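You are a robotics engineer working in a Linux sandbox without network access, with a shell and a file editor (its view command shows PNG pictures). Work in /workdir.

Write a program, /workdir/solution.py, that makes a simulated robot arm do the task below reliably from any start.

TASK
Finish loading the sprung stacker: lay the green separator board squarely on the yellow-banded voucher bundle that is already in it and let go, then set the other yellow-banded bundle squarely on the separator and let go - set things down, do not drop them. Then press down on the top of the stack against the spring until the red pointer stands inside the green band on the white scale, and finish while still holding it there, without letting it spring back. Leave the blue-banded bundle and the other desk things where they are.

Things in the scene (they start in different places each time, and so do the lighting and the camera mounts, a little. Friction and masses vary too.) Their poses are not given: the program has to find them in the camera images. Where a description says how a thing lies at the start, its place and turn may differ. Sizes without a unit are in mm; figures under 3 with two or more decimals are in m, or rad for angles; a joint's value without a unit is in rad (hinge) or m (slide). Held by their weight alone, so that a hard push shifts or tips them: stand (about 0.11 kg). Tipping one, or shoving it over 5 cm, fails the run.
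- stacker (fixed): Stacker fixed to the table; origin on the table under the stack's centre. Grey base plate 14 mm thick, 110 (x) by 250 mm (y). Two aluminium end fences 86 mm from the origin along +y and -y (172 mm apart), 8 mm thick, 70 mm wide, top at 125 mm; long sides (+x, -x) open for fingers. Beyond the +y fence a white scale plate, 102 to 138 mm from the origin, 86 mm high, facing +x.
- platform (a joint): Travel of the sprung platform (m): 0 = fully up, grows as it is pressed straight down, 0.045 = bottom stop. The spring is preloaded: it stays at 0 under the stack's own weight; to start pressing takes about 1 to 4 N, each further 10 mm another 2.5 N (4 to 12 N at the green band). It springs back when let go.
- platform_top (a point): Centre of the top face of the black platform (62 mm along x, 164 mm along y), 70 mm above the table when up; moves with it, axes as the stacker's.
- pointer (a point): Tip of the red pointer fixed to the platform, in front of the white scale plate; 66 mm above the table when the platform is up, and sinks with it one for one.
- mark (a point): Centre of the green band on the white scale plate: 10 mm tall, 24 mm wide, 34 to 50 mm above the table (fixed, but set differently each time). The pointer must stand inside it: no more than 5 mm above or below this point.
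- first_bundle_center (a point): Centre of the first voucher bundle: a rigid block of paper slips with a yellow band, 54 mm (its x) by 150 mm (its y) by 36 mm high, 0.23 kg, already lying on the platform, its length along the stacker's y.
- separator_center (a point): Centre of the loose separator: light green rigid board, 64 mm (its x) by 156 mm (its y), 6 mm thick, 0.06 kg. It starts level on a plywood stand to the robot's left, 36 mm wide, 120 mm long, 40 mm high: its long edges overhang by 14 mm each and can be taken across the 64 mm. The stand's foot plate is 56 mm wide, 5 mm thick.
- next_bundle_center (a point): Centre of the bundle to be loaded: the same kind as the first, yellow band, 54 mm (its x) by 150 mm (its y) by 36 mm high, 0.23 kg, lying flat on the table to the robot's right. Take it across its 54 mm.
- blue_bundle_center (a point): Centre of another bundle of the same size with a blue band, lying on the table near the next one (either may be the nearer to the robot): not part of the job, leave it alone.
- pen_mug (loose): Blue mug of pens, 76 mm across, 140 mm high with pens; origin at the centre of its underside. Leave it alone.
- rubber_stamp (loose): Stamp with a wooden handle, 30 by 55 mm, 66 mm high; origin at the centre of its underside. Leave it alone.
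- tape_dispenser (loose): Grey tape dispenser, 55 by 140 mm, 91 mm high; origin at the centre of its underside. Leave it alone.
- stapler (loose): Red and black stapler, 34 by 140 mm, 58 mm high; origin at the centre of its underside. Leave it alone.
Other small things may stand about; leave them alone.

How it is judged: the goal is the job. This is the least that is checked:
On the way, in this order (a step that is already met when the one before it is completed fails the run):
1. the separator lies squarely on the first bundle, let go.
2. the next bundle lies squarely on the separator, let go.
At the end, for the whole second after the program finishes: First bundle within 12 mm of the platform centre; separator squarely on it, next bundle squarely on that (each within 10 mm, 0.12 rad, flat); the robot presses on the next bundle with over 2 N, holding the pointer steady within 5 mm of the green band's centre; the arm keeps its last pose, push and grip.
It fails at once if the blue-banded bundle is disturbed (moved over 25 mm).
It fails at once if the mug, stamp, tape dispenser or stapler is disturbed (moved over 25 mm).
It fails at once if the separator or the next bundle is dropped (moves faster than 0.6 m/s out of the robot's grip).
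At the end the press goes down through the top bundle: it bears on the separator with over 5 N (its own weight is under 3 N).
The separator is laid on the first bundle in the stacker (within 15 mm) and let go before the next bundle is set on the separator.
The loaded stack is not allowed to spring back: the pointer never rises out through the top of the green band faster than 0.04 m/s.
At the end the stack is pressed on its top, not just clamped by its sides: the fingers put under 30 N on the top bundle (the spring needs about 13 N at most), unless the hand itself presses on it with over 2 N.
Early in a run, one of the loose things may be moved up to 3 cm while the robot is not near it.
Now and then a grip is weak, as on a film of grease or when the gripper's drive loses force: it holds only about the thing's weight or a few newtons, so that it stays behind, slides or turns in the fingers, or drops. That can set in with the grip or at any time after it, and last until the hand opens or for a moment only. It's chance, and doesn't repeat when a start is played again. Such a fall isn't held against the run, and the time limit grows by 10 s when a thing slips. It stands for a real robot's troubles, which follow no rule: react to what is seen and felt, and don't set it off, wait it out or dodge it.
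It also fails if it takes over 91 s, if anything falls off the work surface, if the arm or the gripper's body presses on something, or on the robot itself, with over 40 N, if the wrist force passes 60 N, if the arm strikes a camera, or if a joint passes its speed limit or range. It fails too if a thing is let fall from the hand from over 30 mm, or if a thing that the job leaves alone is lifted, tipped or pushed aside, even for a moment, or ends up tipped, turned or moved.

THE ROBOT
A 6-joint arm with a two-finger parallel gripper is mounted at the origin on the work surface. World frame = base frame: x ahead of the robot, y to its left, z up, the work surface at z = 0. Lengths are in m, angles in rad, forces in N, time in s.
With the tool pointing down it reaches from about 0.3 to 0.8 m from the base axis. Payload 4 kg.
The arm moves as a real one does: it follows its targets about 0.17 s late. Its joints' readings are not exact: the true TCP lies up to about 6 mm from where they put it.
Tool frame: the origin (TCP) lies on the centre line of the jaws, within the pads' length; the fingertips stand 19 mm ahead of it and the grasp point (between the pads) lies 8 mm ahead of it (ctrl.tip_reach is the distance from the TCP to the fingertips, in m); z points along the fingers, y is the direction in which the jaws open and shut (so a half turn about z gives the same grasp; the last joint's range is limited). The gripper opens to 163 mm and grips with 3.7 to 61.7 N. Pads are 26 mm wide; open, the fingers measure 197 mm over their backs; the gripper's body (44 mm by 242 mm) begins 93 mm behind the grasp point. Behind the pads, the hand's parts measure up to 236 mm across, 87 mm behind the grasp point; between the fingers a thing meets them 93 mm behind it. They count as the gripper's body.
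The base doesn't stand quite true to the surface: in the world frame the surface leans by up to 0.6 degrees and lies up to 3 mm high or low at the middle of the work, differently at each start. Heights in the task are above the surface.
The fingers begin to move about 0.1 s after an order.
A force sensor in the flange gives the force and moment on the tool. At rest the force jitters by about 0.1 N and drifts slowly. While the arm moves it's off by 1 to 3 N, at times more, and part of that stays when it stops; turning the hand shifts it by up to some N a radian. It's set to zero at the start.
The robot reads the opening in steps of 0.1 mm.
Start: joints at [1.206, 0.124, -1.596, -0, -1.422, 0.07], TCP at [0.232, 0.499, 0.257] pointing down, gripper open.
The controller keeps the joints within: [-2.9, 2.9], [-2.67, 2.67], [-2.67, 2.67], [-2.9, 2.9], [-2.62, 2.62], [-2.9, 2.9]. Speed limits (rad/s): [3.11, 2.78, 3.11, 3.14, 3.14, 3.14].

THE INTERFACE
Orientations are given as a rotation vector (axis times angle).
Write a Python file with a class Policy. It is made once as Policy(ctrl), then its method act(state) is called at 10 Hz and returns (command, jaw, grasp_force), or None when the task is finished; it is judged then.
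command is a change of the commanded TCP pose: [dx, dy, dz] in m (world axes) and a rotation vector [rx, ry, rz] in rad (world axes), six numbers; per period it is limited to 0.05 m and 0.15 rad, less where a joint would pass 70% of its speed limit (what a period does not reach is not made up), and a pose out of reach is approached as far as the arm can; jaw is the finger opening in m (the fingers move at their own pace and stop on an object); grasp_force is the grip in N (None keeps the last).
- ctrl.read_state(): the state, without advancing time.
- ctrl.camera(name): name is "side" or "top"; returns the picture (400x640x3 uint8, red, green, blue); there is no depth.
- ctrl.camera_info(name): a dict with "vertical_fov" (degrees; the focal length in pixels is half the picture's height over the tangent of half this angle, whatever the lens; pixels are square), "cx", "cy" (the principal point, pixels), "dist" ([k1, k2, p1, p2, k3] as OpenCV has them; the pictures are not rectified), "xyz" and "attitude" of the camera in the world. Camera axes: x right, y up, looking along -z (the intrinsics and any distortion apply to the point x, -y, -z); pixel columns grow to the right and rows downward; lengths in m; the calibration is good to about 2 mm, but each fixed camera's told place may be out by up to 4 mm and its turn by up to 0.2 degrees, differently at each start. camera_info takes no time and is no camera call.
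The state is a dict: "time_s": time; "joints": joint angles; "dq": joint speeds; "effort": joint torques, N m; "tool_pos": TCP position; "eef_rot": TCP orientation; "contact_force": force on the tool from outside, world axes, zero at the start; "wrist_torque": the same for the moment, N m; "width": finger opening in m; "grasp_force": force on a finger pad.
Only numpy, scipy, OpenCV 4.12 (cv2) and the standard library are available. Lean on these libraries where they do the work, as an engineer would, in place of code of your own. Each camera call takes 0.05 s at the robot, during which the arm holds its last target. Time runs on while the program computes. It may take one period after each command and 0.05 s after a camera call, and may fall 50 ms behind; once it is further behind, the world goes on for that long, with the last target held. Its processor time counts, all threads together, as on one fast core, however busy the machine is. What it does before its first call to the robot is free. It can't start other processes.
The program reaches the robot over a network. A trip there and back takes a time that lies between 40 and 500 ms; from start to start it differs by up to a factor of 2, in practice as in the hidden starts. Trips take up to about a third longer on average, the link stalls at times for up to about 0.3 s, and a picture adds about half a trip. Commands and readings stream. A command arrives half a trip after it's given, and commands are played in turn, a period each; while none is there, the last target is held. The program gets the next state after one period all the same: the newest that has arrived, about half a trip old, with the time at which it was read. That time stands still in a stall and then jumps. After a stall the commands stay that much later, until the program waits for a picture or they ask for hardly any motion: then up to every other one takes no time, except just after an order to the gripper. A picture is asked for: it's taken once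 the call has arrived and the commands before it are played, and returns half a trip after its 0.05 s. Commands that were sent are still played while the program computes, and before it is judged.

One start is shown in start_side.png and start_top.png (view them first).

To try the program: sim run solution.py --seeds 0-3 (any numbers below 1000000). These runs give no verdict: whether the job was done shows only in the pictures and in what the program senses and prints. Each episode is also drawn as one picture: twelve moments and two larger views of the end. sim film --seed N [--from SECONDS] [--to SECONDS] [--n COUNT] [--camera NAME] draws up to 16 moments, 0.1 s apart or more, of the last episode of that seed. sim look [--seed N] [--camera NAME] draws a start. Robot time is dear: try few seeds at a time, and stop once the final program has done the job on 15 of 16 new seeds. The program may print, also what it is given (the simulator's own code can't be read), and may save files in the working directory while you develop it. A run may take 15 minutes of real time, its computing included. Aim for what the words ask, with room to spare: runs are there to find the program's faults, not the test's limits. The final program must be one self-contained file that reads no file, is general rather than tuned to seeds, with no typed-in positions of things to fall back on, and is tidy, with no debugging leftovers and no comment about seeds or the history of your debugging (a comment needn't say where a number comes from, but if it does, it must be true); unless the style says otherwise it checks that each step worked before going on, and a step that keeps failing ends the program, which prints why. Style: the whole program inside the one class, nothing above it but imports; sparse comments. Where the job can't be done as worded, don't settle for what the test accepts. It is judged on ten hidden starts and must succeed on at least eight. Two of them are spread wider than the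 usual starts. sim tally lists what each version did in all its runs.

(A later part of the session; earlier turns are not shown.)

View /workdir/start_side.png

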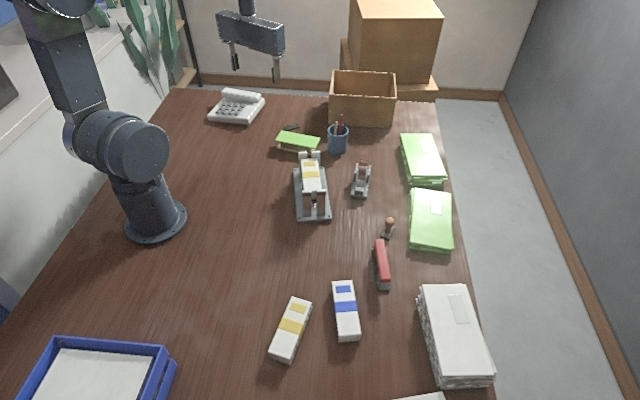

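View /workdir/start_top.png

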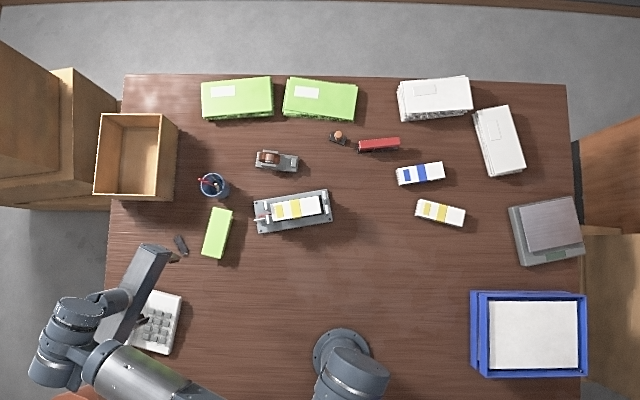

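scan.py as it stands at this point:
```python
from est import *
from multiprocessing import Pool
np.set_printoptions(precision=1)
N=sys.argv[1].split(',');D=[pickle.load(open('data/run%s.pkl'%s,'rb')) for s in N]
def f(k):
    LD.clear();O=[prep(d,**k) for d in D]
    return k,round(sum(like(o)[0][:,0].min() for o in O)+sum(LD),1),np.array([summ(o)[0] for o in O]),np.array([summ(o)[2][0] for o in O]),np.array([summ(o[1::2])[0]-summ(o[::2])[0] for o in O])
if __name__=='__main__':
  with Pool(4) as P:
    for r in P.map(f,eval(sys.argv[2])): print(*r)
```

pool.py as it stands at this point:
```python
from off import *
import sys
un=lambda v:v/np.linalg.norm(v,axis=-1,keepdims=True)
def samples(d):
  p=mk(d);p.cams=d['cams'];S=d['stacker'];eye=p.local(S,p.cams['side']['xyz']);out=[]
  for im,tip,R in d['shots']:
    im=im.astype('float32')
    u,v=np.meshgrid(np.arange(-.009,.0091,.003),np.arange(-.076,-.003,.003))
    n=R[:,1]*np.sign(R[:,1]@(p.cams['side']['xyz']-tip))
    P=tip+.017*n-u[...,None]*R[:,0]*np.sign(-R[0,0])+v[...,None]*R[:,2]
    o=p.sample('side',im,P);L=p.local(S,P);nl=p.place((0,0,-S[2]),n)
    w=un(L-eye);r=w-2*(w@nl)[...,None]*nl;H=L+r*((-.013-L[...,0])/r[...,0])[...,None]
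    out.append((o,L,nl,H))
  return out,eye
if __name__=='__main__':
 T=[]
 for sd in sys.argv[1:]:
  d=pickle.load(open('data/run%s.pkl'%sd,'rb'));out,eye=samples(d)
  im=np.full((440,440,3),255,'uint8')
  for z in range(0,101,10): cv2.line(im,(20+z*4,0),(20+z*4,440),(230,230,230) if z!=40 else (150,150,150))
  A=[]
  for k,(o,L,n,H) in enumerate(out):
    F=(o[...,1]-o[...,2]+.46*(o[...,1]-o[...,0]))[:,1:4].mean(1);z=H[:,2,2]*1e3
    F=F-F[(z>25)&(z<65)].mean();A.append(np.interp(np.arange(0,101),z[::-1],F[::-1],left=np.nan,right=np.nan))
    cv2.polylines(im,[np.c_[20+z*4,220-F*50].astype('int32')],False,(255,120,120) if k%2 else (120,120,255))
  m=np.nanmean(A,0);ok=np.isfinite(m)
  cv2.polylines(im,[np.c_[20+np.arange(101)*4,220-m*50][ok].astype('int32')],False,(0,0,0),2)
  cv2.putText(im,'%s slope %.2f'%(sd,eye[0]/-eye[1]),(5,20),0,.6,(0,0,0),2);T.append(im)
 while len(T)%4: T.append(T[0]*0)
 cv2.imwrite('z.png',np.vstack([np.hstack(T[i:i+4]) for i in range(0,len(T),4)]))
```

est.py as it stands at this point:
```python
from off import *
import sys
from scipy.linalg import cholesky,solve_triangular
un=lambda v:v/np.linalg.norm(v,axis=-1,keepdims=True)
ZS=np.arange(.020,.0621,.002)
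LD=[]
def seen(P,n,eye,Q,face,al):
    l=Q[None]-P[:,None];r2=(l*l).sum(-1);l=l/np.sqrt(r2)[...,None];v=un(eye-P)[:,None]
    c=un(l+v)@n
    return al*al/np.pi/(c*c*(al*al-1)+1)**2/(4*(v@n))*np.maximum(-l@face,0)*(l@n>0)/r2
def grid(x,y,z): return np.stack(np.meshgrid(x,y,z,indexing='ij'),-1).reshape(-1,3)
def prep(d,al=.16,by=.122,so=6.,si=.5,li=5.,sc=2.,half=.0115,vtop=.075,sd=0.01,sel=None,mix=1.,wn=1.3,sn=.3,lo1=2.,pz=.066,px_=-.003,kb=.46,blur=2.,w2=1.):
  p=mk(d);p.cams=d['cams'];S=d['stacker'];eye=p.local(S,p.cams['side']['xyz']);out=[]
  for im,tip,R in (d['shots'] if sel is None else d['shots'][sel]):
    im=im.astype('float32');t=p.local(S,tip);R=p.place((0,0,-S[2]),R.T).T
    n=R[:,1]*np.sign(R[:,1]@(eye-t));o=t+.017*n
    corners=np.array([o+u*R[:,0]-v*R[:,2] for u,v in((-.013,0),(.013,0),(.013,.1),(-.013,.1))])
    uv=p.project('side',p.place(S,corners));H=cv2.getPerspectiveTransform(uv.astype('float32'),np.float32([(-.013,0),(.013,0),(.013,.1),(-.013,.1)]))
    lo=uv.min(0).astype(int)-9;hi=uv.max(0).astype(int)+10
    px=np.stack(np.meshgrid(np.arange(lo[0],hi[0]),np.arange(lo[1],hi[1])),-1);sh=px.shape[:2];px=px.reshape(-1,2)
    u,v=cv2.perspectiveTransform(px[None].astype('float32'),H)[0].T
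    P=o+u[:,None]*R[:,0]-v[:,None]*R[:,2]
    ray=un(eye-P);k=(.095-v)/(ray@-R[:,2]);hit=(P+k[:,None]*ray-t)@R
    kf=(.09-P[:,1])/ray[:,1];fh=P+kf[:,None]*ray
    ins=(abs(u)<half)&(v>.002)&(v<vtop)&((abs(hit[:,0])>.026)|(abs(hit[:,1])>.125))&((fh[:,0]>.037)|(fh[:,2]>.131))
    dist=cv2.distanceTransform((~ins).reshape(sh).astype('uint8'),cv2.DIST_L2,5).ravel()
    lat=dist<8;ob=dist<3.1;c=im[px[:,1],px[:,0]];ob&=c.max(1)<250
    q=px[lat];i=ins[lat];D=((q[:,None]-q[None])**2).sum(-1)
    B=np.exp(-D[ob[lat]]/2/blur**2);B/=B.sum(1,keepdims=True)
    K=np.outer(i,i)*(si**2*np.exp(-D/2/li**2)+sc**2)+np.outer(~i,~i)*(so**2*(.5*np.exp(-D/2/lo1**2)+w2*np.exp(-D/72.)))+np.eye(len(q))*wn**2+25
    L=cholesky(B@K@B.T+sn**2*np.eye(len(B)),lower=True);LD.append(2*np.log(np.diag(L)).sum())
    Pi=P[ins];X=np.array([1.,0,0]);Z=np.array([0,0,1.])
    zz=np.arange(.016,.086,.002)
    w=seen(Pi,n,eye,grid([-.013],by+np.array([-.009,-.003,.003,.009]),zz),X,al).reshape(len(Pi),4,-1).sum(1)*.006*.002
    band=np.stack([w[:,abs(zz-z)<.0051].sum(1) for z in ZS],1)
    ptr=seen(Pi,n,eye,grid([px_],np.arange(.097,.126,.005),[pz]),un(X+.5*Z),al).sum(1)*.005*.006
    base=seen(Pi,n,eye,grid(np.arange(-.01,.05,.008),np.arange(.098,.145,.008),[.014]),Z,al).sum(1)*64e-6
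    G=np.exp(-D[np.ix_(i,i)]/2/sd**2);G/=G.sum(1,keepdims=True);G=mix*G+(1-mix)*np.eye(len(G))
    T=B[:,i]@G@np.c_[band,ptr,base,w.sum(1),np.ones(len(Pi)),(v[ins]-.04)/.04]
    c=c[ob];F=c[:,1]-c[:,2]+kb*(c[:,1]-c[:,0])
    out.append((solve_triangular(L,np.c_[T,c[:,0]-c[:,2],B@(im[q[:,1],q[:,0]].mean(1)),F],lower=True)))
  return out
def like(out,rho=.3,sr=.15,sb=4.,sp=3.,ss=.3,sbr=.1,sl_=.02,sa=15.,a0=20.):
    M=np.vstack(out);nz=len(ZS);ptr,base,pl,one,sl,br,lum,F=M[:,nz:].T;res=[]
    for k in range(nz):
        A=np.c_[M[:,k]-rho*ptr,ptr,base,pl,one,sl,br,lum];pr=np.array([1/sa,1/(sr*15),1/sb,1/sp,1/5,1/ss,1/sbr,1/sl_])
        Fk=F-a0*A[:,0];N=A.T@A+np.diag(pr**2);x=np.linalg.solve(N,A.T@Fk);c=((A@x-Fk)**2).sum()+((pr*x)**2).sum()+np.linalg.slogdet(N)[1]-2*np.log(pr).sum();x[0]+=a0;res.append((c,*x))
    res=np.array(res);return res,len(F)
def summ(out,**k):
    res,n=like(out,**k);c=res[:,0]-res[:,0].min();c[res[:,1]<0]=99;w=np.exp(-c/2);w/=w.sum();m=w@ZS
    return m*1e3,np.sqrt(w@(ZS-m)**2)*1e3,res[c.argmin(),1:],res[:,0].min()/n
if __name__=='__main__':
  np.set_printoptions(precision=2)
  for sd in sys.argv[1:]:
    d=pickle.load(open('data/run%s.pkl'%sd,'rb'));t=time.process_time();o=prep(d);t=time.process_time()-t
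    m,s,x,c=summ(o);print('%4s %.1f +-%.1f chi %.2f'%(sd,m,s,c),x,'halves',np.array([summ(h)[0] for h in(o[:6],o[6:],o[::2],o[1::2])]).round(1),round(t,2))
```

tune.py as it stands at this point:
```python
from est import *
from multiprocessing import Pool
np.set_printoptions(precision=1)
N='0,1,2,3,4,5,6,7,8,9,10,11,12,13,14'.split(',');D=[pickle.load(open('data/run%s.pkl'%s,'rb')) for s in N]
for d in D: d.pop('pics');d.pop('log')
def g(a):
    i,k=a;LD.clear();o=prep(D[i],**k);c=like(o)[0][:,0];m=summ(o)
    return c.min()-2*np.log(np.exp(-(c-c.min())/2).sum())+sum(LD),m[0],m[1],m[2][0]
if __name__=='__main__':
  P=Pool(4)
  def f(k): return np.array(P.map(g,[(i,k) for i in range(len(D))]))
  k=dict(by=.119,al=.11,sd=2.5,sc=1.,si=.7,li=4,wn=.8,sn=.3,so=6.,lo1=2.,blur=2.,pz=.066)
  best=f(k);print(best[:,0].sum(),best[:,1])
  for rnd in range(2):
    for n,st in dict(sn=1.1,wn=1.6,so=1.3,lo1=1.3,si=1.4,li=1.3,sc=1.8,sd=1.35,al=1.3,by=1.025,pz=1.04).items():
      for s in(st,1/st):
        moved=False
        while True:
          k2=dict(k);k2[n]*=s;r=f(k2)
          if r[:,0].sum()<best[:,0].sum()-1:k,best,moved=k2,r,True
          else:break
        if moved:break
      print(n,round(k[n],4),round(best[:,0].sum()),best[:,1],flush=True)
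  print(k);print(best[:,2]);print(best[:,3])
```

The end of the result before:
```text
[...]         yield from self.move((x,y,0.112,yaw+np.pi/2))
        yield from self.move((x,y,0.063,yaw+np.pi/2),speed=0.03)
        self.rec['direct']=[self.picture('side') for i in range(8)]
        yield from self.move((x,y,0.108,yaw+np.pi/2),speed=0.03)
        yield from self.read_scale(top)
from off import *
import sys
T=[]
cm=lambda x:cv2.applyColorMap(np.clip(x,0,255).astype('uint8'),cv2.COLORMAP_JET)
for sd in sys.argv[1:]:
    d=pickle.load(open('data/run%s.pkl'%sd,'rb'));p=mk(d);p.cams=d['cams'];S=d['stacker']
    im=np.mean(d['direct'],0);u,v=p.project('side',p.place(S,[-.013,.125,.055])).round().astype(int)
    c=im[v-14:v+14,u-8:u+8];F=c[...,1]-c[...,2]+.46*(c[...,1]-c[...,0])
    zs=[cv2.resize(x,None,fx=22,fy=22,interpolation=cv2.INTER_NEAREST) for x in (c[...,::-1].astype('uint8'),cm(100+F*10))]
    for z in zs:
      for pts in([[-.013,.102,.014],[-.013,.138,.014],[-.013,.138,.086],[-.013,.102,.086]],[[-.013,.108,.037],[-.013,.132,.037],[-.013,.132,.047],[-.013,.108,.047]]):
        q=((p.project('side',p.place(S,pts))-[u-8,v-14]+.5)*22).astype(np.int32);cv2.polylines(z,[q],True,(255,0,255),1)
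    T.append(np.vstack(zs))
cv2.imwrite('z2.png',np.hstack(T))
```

```bash
cd /workdir; export OMP_NUM_THREADS=1 OPENBLAS_NUM_THREADS=1; sed -n 290,316p solution.py; cat off.py; cat pool.py; cat > prof.py <<'E'
from est import *
from multiprocessing import Pool
np.set_printoptions(precision=1,linewidth=220,suppress=True)
K=dict(by=0.119, al=0.11, sd=3.4, sc=0.2, si=1.0, li=4, wn=3.3, sn=0.3, so=4.6, lo1=2, pz=0.071)
def f(s):
    d=pickle.load(open('data/run%s.pkl'%s,'rb'));o=prep(d,**K);r,n=like(o)
    return s,len(o),r[:,0]-r[:,0].min(),r[:,1],r[r[:,0].argmin(),1:],r[:,0].min()/n,[summ(h)[0] for h in (o[:5],o[5:10],o[10:]) if len(h)]
if __name__=='__main__':
  print(ZS*1e3)
  with Pool(4) as P:
    for s,n,c,a,x,chi,h in P.map(f,range(15)): print(s,n,'chi',c.round().astype(int),'\n    amp',a.round().astype(int),x,round(chi,2),np.array(h))
E
python3 prof.py
```

```text
                    continue
                pose, quality = self.fit_thing(kind, "top", top, guess, base + thick, 0.006)
                if quality > 0.5:
                    seen, support = self.fit_thing(kind, "side", self.view["side"], pose, base + thick, 0.004)
                    found.append((support * (np.linalg.norm(seen[:2] - pose[:2]) < 0.008) + bonus, base, pose))
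            if found and found[-1][0] > 0.7:
                break
        if not found:
            raise self.Failure(f"the {kind} is not to be seen lying flat")
        _, base, pose = max(found, key=lambda f: f[0])
        return pose, base

    def plan_view(self, image, height):
        """The top picture resampled on a level plane, 2 mm to the pixel, and where each pixel lies."""
        y, x = np.meshgrid(np.arange(-0.66, 0.62, 0.002), np.arange(0.12, 0.86, 0.002))
        points = np.dstack([x, y, np.full_like(x, height)])
        return self.sample("top", image, points), points[..., :2]

    def blobs(self, mask, where):
        count, labels, stats, _ = cv2.connectedComponentsWithStats(mask.astype(np.uint8))
        return [where[labels == i] for i in range(1, count) if stats[i, cv2.CC_STAT_AREA] > 60]

    def yellow_bundles(self, image, height):
        """A bundle shows as its yellow band with the smaller yellow label 50 mm further along."""
        plan, where = self.plan_view(image, height)
        r, g, b = cv2.split(plan)
        spots = self.blobs((np.minimum(r, g) - b > 0.15 * g + 5) & (r > g - 10) & (g > 0.84 * r) & (g > 100), where)
import importlib,solution,numpy as np,pickle,cv2,time
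np.set_printoptions(suppress=True,linewidth=220,precision=4)
class C:
    tip_reach=.019
    def __init__(s,d): s.d=d
    def camera_info(s,n): return s.d[n+'_info']
def mk(d):
    return solution.Policy(C(d))
if __name__=='__main__':
  for i in range(12):
    d=pickle.load(open('data/s%d.pkl'%i,'rb'));p=mk(d);t=time.process_time()
    top,side=[d[n][0].astype('float32') for n in('top','side')]
    f0=p.fit;Q=[]
    def f(*a,**k):
        r=f0(*a,**k);Q.append(round(float(r[1]),2));return r
    p.fit=f
    p.find_stacker(top,side);t1=time.process_time()-t;p.view=dict(top=top,side=side)
    s=p.locate('separator',.106)[0]
    ss=p.fit_thing('separator','side',side,s,.046,.016)[0]
    b=[g for g in p.yellow_bundles(top,.036) if g[1]<-.2][0];b=p.fit_thing('bundle','top',top,b,.036,.006)[0];bs=p.fit_thing('bundle','side',side,b,.036,.016)[0]
    print(i,p.stacker,(p.relative(p.stacker,p.first)*1e3).round(1),((p.cams['side']['xyz']-d['side_info']['xyz'])*1e3).round(1)[:2],(p.relative(s,ss)*1e3).round(1),(p.relative(b,bs)*1e3).round(1),Q,round(t1,2))
from off import *
import sys
un=lambda v:v/np.linalg.norm(v,axis=-1,keepdims=True)
def samples(d):
  p=mk(d);p.cams=d['cams'];S=d['stacker'];eye=p.local(S,p.cams['side']['xyz']);out=[]
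  for im,tip,R in d['shots']:
    im=im.astype('float32')
    u,v=np.meshgrid(np.arange(-.009,.0091,.003),np.arange(-.076,-.003,.003))
    n=R[:,1]*np.sign(R[:,1]@(p.cams['side']['xyz']-tip))
    P=tip+.017*n-u[...,None]*R[:,0]*np.sign(-R[0,0])+v[...,None]*R[:,2]
    o=p.sample('side',im,P);L=p.local(S,P);nl=p.place((0,0,-S[2]),n)
    w=un(L-eye);r=w-2*(w@nl)[...,None]*nl;H=L+r*((-.013-L[...,0])/r[...,0])[...,None]
    out.append((o,L,nl,H))
  return out,eye
if __name__=='__main__':
 T=[]
 for sd in sys.argv[1:]:
  d=pickle.load(open('data/run%s.pkl'%sd,'rb'));out,eye=samples(d)
  im=np.full((440,440,3),255,'uint8')
  for z in range(0,101,10): cv2.line(im,(20+z*4,0),(20+z*4,440),(230,230,230) if z!=40 else (150,150,150))
  A=[]
  for k,(o,L,n,H) in enumerate(out):
    F=(o[...,1]-o[...,2]+.46*(o[...,1]-o[...,0]))[:,1:4].mean(1);z=H[:,2,2]*1e3
    F=F-F[(z>25)&(z<65)].mean();A.append(np.interp(np.arange(0,101),z[::-1],F[::-1],left=np.nan,right=np.nan))
    cv2.polylines(im,[np.c_[20+z*4,220-F*50].astype('int32')],False,(255,120,120) if k%2 else (120,120,255))
  m=np.nanmean(A,0);ok=np.isfinite(m)
  cv2.polylines(im,[np.c_[20+np.arange(101)*4,220-m*50][ok].astype('int32')],False,(0,0,0),2)
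  cv2.putText(im,'%s slope %.2f'%(sd,eye[0]/-eye[1]),(5,20),0,.6,(0,0,0),2);T.append(im)
 while len(T)%4: T.append(T[0]*0)
 cv2.imwrite('z.png',np.vstack([np.hstack(T[i:i+4]) for i in range(0,len(T),4)]))
[20. 22. 24. 26. 28. 30. 32. 34. 36. 38. 40. 42. 44. 46. 48. 50. 52. 54. 56. 58. 60. 62.]
0 15 chi [85 85 85 85 84 82 79 74 67 58 47 33 19  7  0  2 13 30 49 66 78 85] 
    amp [ 4  3  4  4  5  6  8 10 13 16 20 24 29 33 37 37 36 31 25 18 11  4] [36.6 -0.8  8.1  1.6 -8.1 -0.2  0.3  0. ] 1.35 [45.7 50.8 47.2]
1 15 chi [ 4  4  4  5  5  5  4  4  3  2  1  0  0  0  1  3  5  8 11 13 14 14] 
    amp [17 15 14 13 13 13 13 13 13 14 15 16 17 18 18 18 16 14 10  7  3  0] [17.2 -0.   7.3  5.6 -2.7 -0.4  0.2  0.1] 1.09 [48.9 45.2 26.6]
2 15 chi [ 77  71  63  55  45  35  24  14   5   0   0   5  16  33  55  79 102 116 119 110  93  73] 
    amp [ 28  27  27  27  27  28  30  31  32  34  35  35  35  34  31  26  18   8  -3 -13 -22 -28] [34.7 -1.6  7.1 -1.6 -4.1 -0.3  0.1  0. ] 1.07 [37.2 36.  40.8]
3 15 chi [ 9  8  7  6  5  4  3  2  1  0  0  1  4  7 12 17 22 26 28 29 27 25] 
    amp [ 22  20  19  18  18  18  18  18  19  19  20  20  21  20  19  16  12   8   3  -2  -6 -10] [19.1  0.   7.9  3.9 -5.7 -0.4  0.3  0. ] 1.11 [37.2 37.1 34.2]
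4 15 chi [12 11  9  7  6  4  2  1  0  0  1  2  5  8 12 16 18 20 20 19 17 14] 
    amp [ 13  13  13  13  13  14  14  14  15  15  16  16  15  14  12   9   6   2  -2  -5  -9 -11] [15.4  0.1 -1.5  0.7 -7.8  0.1  0.3  0. ] 1.45 [51.5 44.8 30.3]
5 15 chi [82 82 81 78 74 68 60 50 39 27 16  7  1  0  6 19 37 56 72 81 83 78] 
    amp [ 3  4  6  8 10 12 15 18 20 23 26 29 32 34 35 34 30 23 15  6 -2 -9] [34.1 -0.1 -0.6 -1.1 -1.   0.   0.1  0. ] 0.92 [43.6 45.2 48.1]
6 15 chi [4 4 3 3 3 3 3 2 2 2 2 1 1 0 0 0 1 2 4 5 7 7] 
    amp [ 9  9  8  8  8  8  8  8  8  8  9  9 10 11 12 12 12 11  9  7  4  1] [11.6 -0.2  2.1  2.3 -7.9 -0.2  0.1  0. ] 1.26 [41.1 47.5 43. ]
7 15 chi [ 7  5  4  2  1  0  0  1  3  6 11 16 21 24 25 23 18 12  7  4  3  5] 
    amp [ 19  18  17  17  16  16  16  15  15  14  13  11   8   4  -1  -6 -12 -16 -19 -20 -21 -20] [15.7  0.1  0.5 -0.9 -1.2  0.1  0.1 -0. ] 0.97 [29.4 29.4 32.8]
8 15 chi [ 8  6  4  2  1  0  0  1  3  6 11 17 23 30 37 42 45 44 40 33 27 22] 
    amp [ 32  31  30  28  27  27  26  25  25  24  23  22  20  17  14   9   2  -5 -13 -19 -24 -26] [26.7 -0.5  3.  -0.8 -2.3 -0.2  0.1  0. ] 0.96 [27.2 28.3 30.7]
9 15 chi [14 14 14 13 13 12 10  9  6  4  2  0  0  1  4  8 12 15 16 16 14 12] 
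    amp [  9   8   8   8   8   8   9  10  12  13  15  16  17  17  16  14  11   6   1  -4  -8 -10] [16.8 -0.   4.4 -2.  -1.2 -0.1  0.1 -0. ] 0.91 [41.1 38.2 42.8]
10 15 chi [27 26 24 22 20 17 14 10  7  4  1  0  1  4 10 19 27 34 37 37 33 28] 
    amp [ 14  13  13  13  13  14  15  16  17  18  19  21  22  22  21  18  14   8   2  -4  -9 -13] [20.7 -0.6  4.  -1.3 -1.3 -0.2  0.2 -0. ] 0.88 [43.2 34.8 42.5]
11 15 chi [22 17 12  7  4  1  0  1  4  8 16 25 36 46 53 56 53 45 36 26 19 15] 
    amp [ 24  24  23  23  22  22  22  22  22  21  21  19  16  12   7   0  -7 -14 -19 -23 -25 -27] [21.9 -0.6 -2.7 -1.9  0.7  0.2  0.2 -0. ] 0.85 [31.8 30.7 32.7]
12 15 chi [2 2 2 2 2 2 3 3 2 2 2 2 1 1 1 0 0 0 0 0 0 1] 
    amp [ 0 -1 -1 -1 -1 -1  0  0  1  2  2  3  4  4  5  5  6  6  6  6  6  5] [ 6.1  0.2  2.9  2.  -2.8 -0.1  0.2  0. ] 0.89 [43.5 48.7 44.7]
13 15 chi [17 13  9  5  2  1  0  1  4  8 15 24 35 47 58 66 70 68 61 52 42 34] 
    amp [ 32  30  29  28  27  26  26  26  26  25  25  24  22  19  15   8   1  -7 -14 -19 -23 -26] [26.  -0.   5.8  3.  -6.2 -0.2  0.1  0. ] 1.02 [34.8 24.1 36.2]
14 15 chi [ 60  51  42  33  23  14   7   2   0   3  11  26  46  70  95 115 126 126 118 103  88  73] 
    amp [ 40  39  39  38  38  39  40  40  41  42  42  42  39  35  28  18   6  -6 -17 -26 -33 -39] [41.3 -0.3  5.7  2.  -3.5 -0.1  0.2  0. ] 0.93 [33.1 31.5 39.6]
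```

```bash
cd /workdir; export OMP_NUM_THREADS=1 OPENBLAS_NUM_THREADS=1; cat > pl.py <<'E'
from off import *
T=[];U=[]
for s in [0,1,4,6,7,12,3,8]:
    d=pickle.load(open('data/run%s.pkl'%s,'rb'));p=mk(d);p.cams=d['cams'];S=d['stacker']
    top=[x for x in d['pics'] if x[0]=='top'][0][1].astype('float32')
    x,y=np.meshgrid(np.arange(.15,-.2,-.001),np.arange(.32,0,-.001),indexing='ij')
    P=p.place(S,np.dstack([x,y,0*x+.01]));im=p.sample('top',top,P)[...,::-1].astype('uint8').copy()
    cv2.putText(im,str(s),(5,20),0,.7,(0,0,255),2);T.append(im)
    im,tip,R=d['shots'][7];u,v=p.project('side',tip).astype(int)
    U.append(cv2.resize(im[v-50:v+25,u-40:u+40,::-1].astype('uint8'),None,fx=4,fy=4,interpolation=cv2.INTER_NEAREST))
cv2.imwrite('z.png',np.vstack([np.hstack(T[:4]),np.hstack(U[:4]),np.hstack(T[4:]),np.hstack(U[4:])]))
E
python3 pl.py
```

View /workdir/z.png

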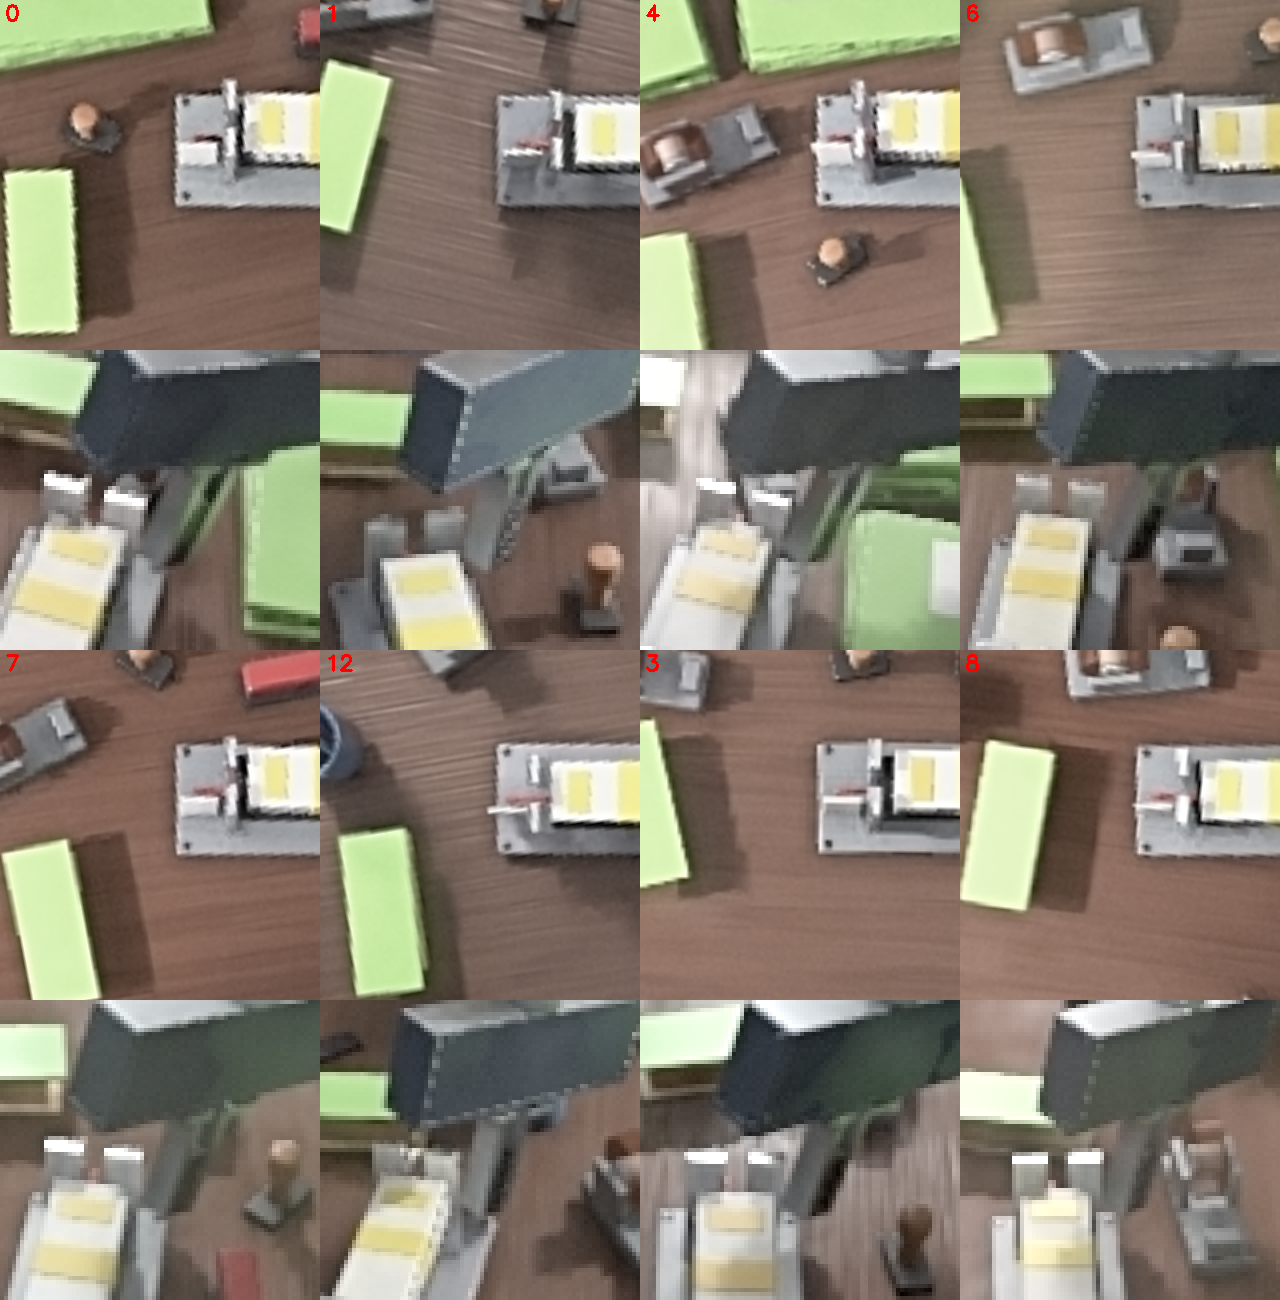

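```bash
cd /workdir; export OMP_NUM_THREADS=1 OPENBLAS_NUM_THREADS=1; grep -E "read_scale|press ->|calibrate" out.txt | head -30
python3 - <<'E'
t=open('est.py').read()
t=t.replace("blur=2.,w2=1.):","blur=2.,w2=1.,het=0.,right=1.,hs=2.,hl=0.):")
t=t.replace("    K=np.outer(i,i)*","""    Fq=c[:,1]-c[:,2]+kb*(c[:,1]-c[:,0]);ex=np.maximum(Fq-np.median(Fq[ins]),0).reshape(sh);ex=cv2.dilate(ex,np.ones((3,3)));ex=cv2.GaussianBlur(ex,(0,0),hs).ravel()
    side=np.sign(u*np.sign(R[0,0]))>0
    g=(~i)*np.sqrt(np.where(side[lat],right,1)**2+(het*ex[lat])**2)
    K=np.outer(i,i)*""").replace("np.outer(~i,~i)*","np.outer(g,g)*")
open('est.py','w').write(t)
E
cat > scan.py <<'E'
from est import *
from multiprocessing import Pool
np.set_printoptions(precision=0,linewidth=200)
N=range(15);D=[pickle.load(open('data/run%s.pkl'%s,'rb')) for s in N]
K=dict(by=0.119, al=0.11, sd=3.4, sc=0.2, si=1.0, li=4, wn=3.3, sn=0.3, so=4.6, lo1=2, pz=0.071)
def f(k):
    LD.clear();O=[prep(d,**{**K,**k}) for d in D];S=[summ(o) for o in O]
    return k,round(sum(like(o)[0][:,0].min() for o in O)+sum(LD)),'\n  z',np.array([s[0] for s in S]),'\n  sd',np.array([s[1] for s in S]),'\n  amp',np.array([s[2][0] for s in S]),'\n  aimdiff',np.array([summ(o[5:10])[0]-summ(o[10:])[0] for o in O])
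if __name__=='__main__':
  with Pool(4) as P:
    for r in P.map(f,eval(sys.argv[1])): print(*r)
E
python3 scan.py "[{},dict(het=.15,so=3.),dict(het=.3,so=2.),dict(het=.3,so=3.),dict(right=2,so=3.),dict(het=.3,so=3.,half=.010),dict(het=.3,so=3.,half=.013),dict(het=.3,so=3.,vtop=.06)]"
```

```text
    6.4 calibrate -> None [-5.4 -1.4 -2. ]
    23.8 read_scale -> 0.042 
    63.6 press -> None 
    6.6 calibrate -> None [ 0.5  0.3 -2.9]
    25.3 read_scale -> 0.042 
    64.8 press -> None 
    6.6 calibrate -> None [-2.4 -0.8 -3.6]
    23.7 read_scale -> 0.042 
    61.3 press -> None 
    6.2 calibrate -> None [-6.1 -3.7 -3.6]
    21.1 read_scale -> 0.042 
    57.6 press -> None 
    6.5 calibrate -> None [-0.7 -0.5 -0.6]
    23.1 read_scale -> 0.042 
    61.6 press -> None 
    6.9 calibrate -> None [-1.6 -6.5 -1.9]
    26.1 read_scale -> 0.042 
    65.5 press -> None 
    6.6 calibrate -> None [-3.2 -2.3 -3.8]
    24.0 read_scale -> 0.042 
    61.8 press -> None 
    6.2 calibrate -> None [ 1.  -3.7 -2.9]
    23.2 read_scale -> 0.042 
    59.2 press -> None 
{} -40721 
  z [48. 41. 39. 37. 37. 45. 42. 31. 30. 43. 42. 32. 51. 32. 36.] 
  sd [1. 7. 1. 4. 4. 1. 9. 3. 3. 3. 2. 2. 8. 2. 1.] 
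  amp [37. 17. 35. 19. 15. 34. 12. 16. 27. 17. 21. 22.  6. 26. 41.] 
  aimdiff [  4.  19.  -5.   3.  14.  -3.   4.  -3.  -2.  -5.  -8.  -2.   4. -12.  -8.]
{'het': 0.15, 'so': 3.0} -45930 
  z [49. 47. 39. 40. 37. 45. 43. 31. 31. 44. 43. 32. 52. 31. 36.] 
  sd [ 1.  3.  1.  4.  4.  1. 10.  3.  3.  3.  2.  2.  7.  2.  1.] 
  amp [34. 22. 33. 17. 13. 34. 11. 15. 24. 17. 20. 21.  6. 24. 41.] 
  aimdiff [  3.  17.  -5.   2.  15.  -3.   4.  -3.  -1.  -4.  -8.  -2.   4. -12.  -8.]
{'het': 0.3, 'so': 2.0} -47863 
  z [50. 48. 40. 41. 39. 45. 44. 31. 31. 44. 43. 32. 51. 31. 36.] 
  sd [1. 2. 1. 4. 4. 1. 9. 3. 3. 2. 2. 2. 7. 3. 1.] 
  amp [33. 23. 32. 17. 14. 33. 11. 15. 23. 17. 21. 20.  5. 23. 40.] 
  aimdiff [  2.  15.  -5.   2.  14.  -3.   4.  -4.  -0.  -4.  -8.  -2.   3. -12.  -8.]
{'het': 0.3, 'so': 3.0} -46857 
  z [49. 48. 39. 41. 37. 45. 43. 31. 31. 44. 42. 32. 51. 32. 36.] 
  sd [ 1.  3.  1.  4.  4.  1. 10.  3.  3.  3.  2.  2.  7.  2.  1.] 
  amp [32. 24. 33. 17. 14. 34. 11. 15. 24. 17. 20. 21.  6. 24. 40.] 
  aimdiff [  3.  15.  -5.   2.  14.  -3.   5.  -4.  -1.  -5.  -8.  -2.   4. -12.  -8.]
{'right': 2, 'so': 3.0} -42354 
  z [49. 40. 39. 37. 37. 45. 46. 31. 31. 44. 43. 32. 51. 31. 36.] 
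  sd [1. 7. 1. 4. 4. 1. 7. 3. 3. 3. 2. 2. 8. 3. 1.] 
  amp [35. 16. 32. 18. 15. 33. 12. 15. 25. 16. 20. 21.  6. 24. 40.] 
  aimdiff [  3.  18.  -5.   3.  14.  -3.   3.  -4.  -3.  -4.  -8.  -2.   3. -12.  -8.]
{'het': 0.3, 'so': 3.0, 'half': 0.01} -43155 
  z [48. 48. 39. 42. 35. 46. 44. 32. 31. 44. 43. 33. 52. 32. 36.] 
  sd [1. 3. 1. 4. 4. 1. 9. 3. 3. 3. 2. 2. 7. 2. 1.] 
  amp [32. 24. 34. 19. 16. 35. 12. 15. 25. 18. 21. 21.  7. 26. 41.] 
  aimdiff [  4.  16.  -6.   3.  13.  -2.   6.  -4.  -3.  -3.  -7.  -2.   5. -11.  -8.]
{'het': 0.3, 'so': 3.0, 'half': 0.013} -50017 
  z [50. 46. 39. 38. 40. 45. 43. 30. 31. 43. 42. 32. 49. 31. 35.] 
  sd [ 1.  3.  1.  5.  4.  1. 11.  3.  3.  3.  2.  2. 10.  3.  1.] 
  amp [29. 22. 31. 15. 13. 33.  9. 15. 24. 15. 19. 21.  5. 23. 40.] 
  aimdiff [  1.  14.  -6.   1.  16.  -3.   3.  -3.  -1.  -5. -10.  -3.   3. -12.  -9.]
{'het': 0.3, 'so': 3.0, 'vtop': 0.06} -41605 
  z [49. 47. 38. 40. 36. 44. 40. 31. 30. 43. 41. 31. 47. 31. 35.] 
  sd [ 1.  3.  1.  4.  4.  1. 10.  3.  3.  3.  2.  2.  9.  2.  1.] 
  amp [26. 22. 29. 17. 14. 31.  9. 16. 26. 16. 19. 20.  7. 24. 39.] 
  aimdiff [  6.  17.  -6.   4.  12.  -3.   3.  -4.  -2.  -5.  -8.  -2.   3. -11.  -8.]
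```

```bash
cd /workdir; export OMP_NUM_THREADS=1 OPENBLAS_NUM_THREADS=1
sed -i "s/k=dict(by=.119,al=.11,sd=2.5.*/k=dict(by=0.119, al=0.11, sd=3.4, sc=0.2, si=1.0, li=4, wn=3., sn=0.3, so=1.6, lo1=2, pz=0.071,het=.35,hs=2.,w2=1.,kb=.46)/; s/dict(sn=1.1,wn=1.6,so=1.3,lo1=1.3,si=1.4,li=1.3,sc=1.8,sd=1.35,al=1.3,by=1.025,pz=1.04)/dict(so=1.3,het=1.3,wn=1.3,sn=1.1,lo1=1.3,w2=2,si=1.3,li=1.3,sc=1.8,sd=1.2,al=1.2,by=1.02,pz=1.03)/" tune.py; time python3 tune.py | tail -18
```

```text
by 0.1167 -48690 [50.4 49.4 40.3 42.7 40.9 45.9 48.2 32.5 32.5 44.9 44.4 33.4 51.7 32.  36.9]
pz 0.071 -48690 [50.4 49.4 40.3 42.7 40.9 45.9 48.2 32.5 32.5 44.9 44.4 33.4 51.7 32.  36.9]
so 2.08 -48690 [50.4 49.4 40.3 42.7 40.9 45.9 48.2 32.5 32.5 44.9 44.4 33.4 51.7 32.  36.9]
het 0.455 -49111 [50.4 49.4 40.3 43.  40.5 45.9 48.3 32.5 32.4 44.8 44.3 33.5 51.7 32.1 36.9]
wn 0.4781 -49155 [50.5 49.4 40.3 43.3 40.7 45.9 48.5 32.6 32.5 44.8 44.4 33.6 51.6 32.2 37.1]
sn 0.3 -49155 [50.5 49.4 40.3 43.3 40.7 45.9 48.5 32.6 32.5 44.8 44.4 33.6 51.6 32.2 37.1]
lo1 1.1834 -49171 [50.6 49.5 40.4 43.3 41.5 45.9 48.4 32.6 32.5 44.8 44.6 33.6 52.2 32.2 37.1]
w2 0.5 -49171 [50.6 49.5 40.4 43.3 41.5 45.9 48.4 32.6 32.5 44.8 44.6 33.6 52.2 32.2 37.1]
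si 1.3 -49171 [50.6 49.5 40.4 43.3 41.5 45.9 48.4 32.6 32.5 44.8 44.6 33.6 52.2 32.2 37.1]
li 4 -49171 [50.6 49.5 40.4 43.3 41.5 45.9 48.4 32.6 32.5 44.8 44.6 33.6 52.2 32.2 37.1]
sc 0.1111 -49171 [50.6 49.5 40.4 43.3 41.5 45.9 48.4 32.6 32.5 44.8 44.6 33.6 52.2 32.2 37.1]
sd 2.8333 -49173 [50.9 49.6 39.9 42.9 40.9 45.7 48.1 32.3 32.  44.1 44.4 33.6 50.3 32.3 37.7]
al 0.132 -49179 [51.5 50.3 40.3 43.9 41.2 46.  48.5 32.  31.8 44.5 44.9 33.8 50.8 32.7 38.1]
by 0.1144 -49189 [51.8 51.  40.8 45.2 42.1 46.7 50.3 32.9 32.5 44.9 45.2 34.9 52.5 33.1 38.7]
pz 0.0731 -49190 [51.7 50.8 40.5 44.9 41.8 46.5 50.2 32.9 32.4 44.7 45.  34.8 52.3 33.1 38.5]
{'by': 0.11437908496732024, 'al': 0.132, 'sd': 2.8333333333333335, 'sc': 0.11111111111111112, 'si': 1.3, 'li': 4, 'wn': 0.47809894853769985, 'sn': 0.3, 'so': 2.08, 'lo1': 1.1834319526627217, 'pz': 0.07313, 'het': 0.45499999999999996, 'hs': 2.0, 'w2': 0.5, 'kb': 0.46}
[1.  1.9 1.2 4.8 2.3 1.2 9.  2.5 2.9 1.8 1.9 2.  7.5 2.5 1.2]
[38.4 32.9 31.7 17.2 20.  32.4 10.9 18.1 24.6 21.2 20.3 21.1  5.7 22.  46. ]

real	3m9.387s
user	10m24.143s
sys	0m51.296s
```

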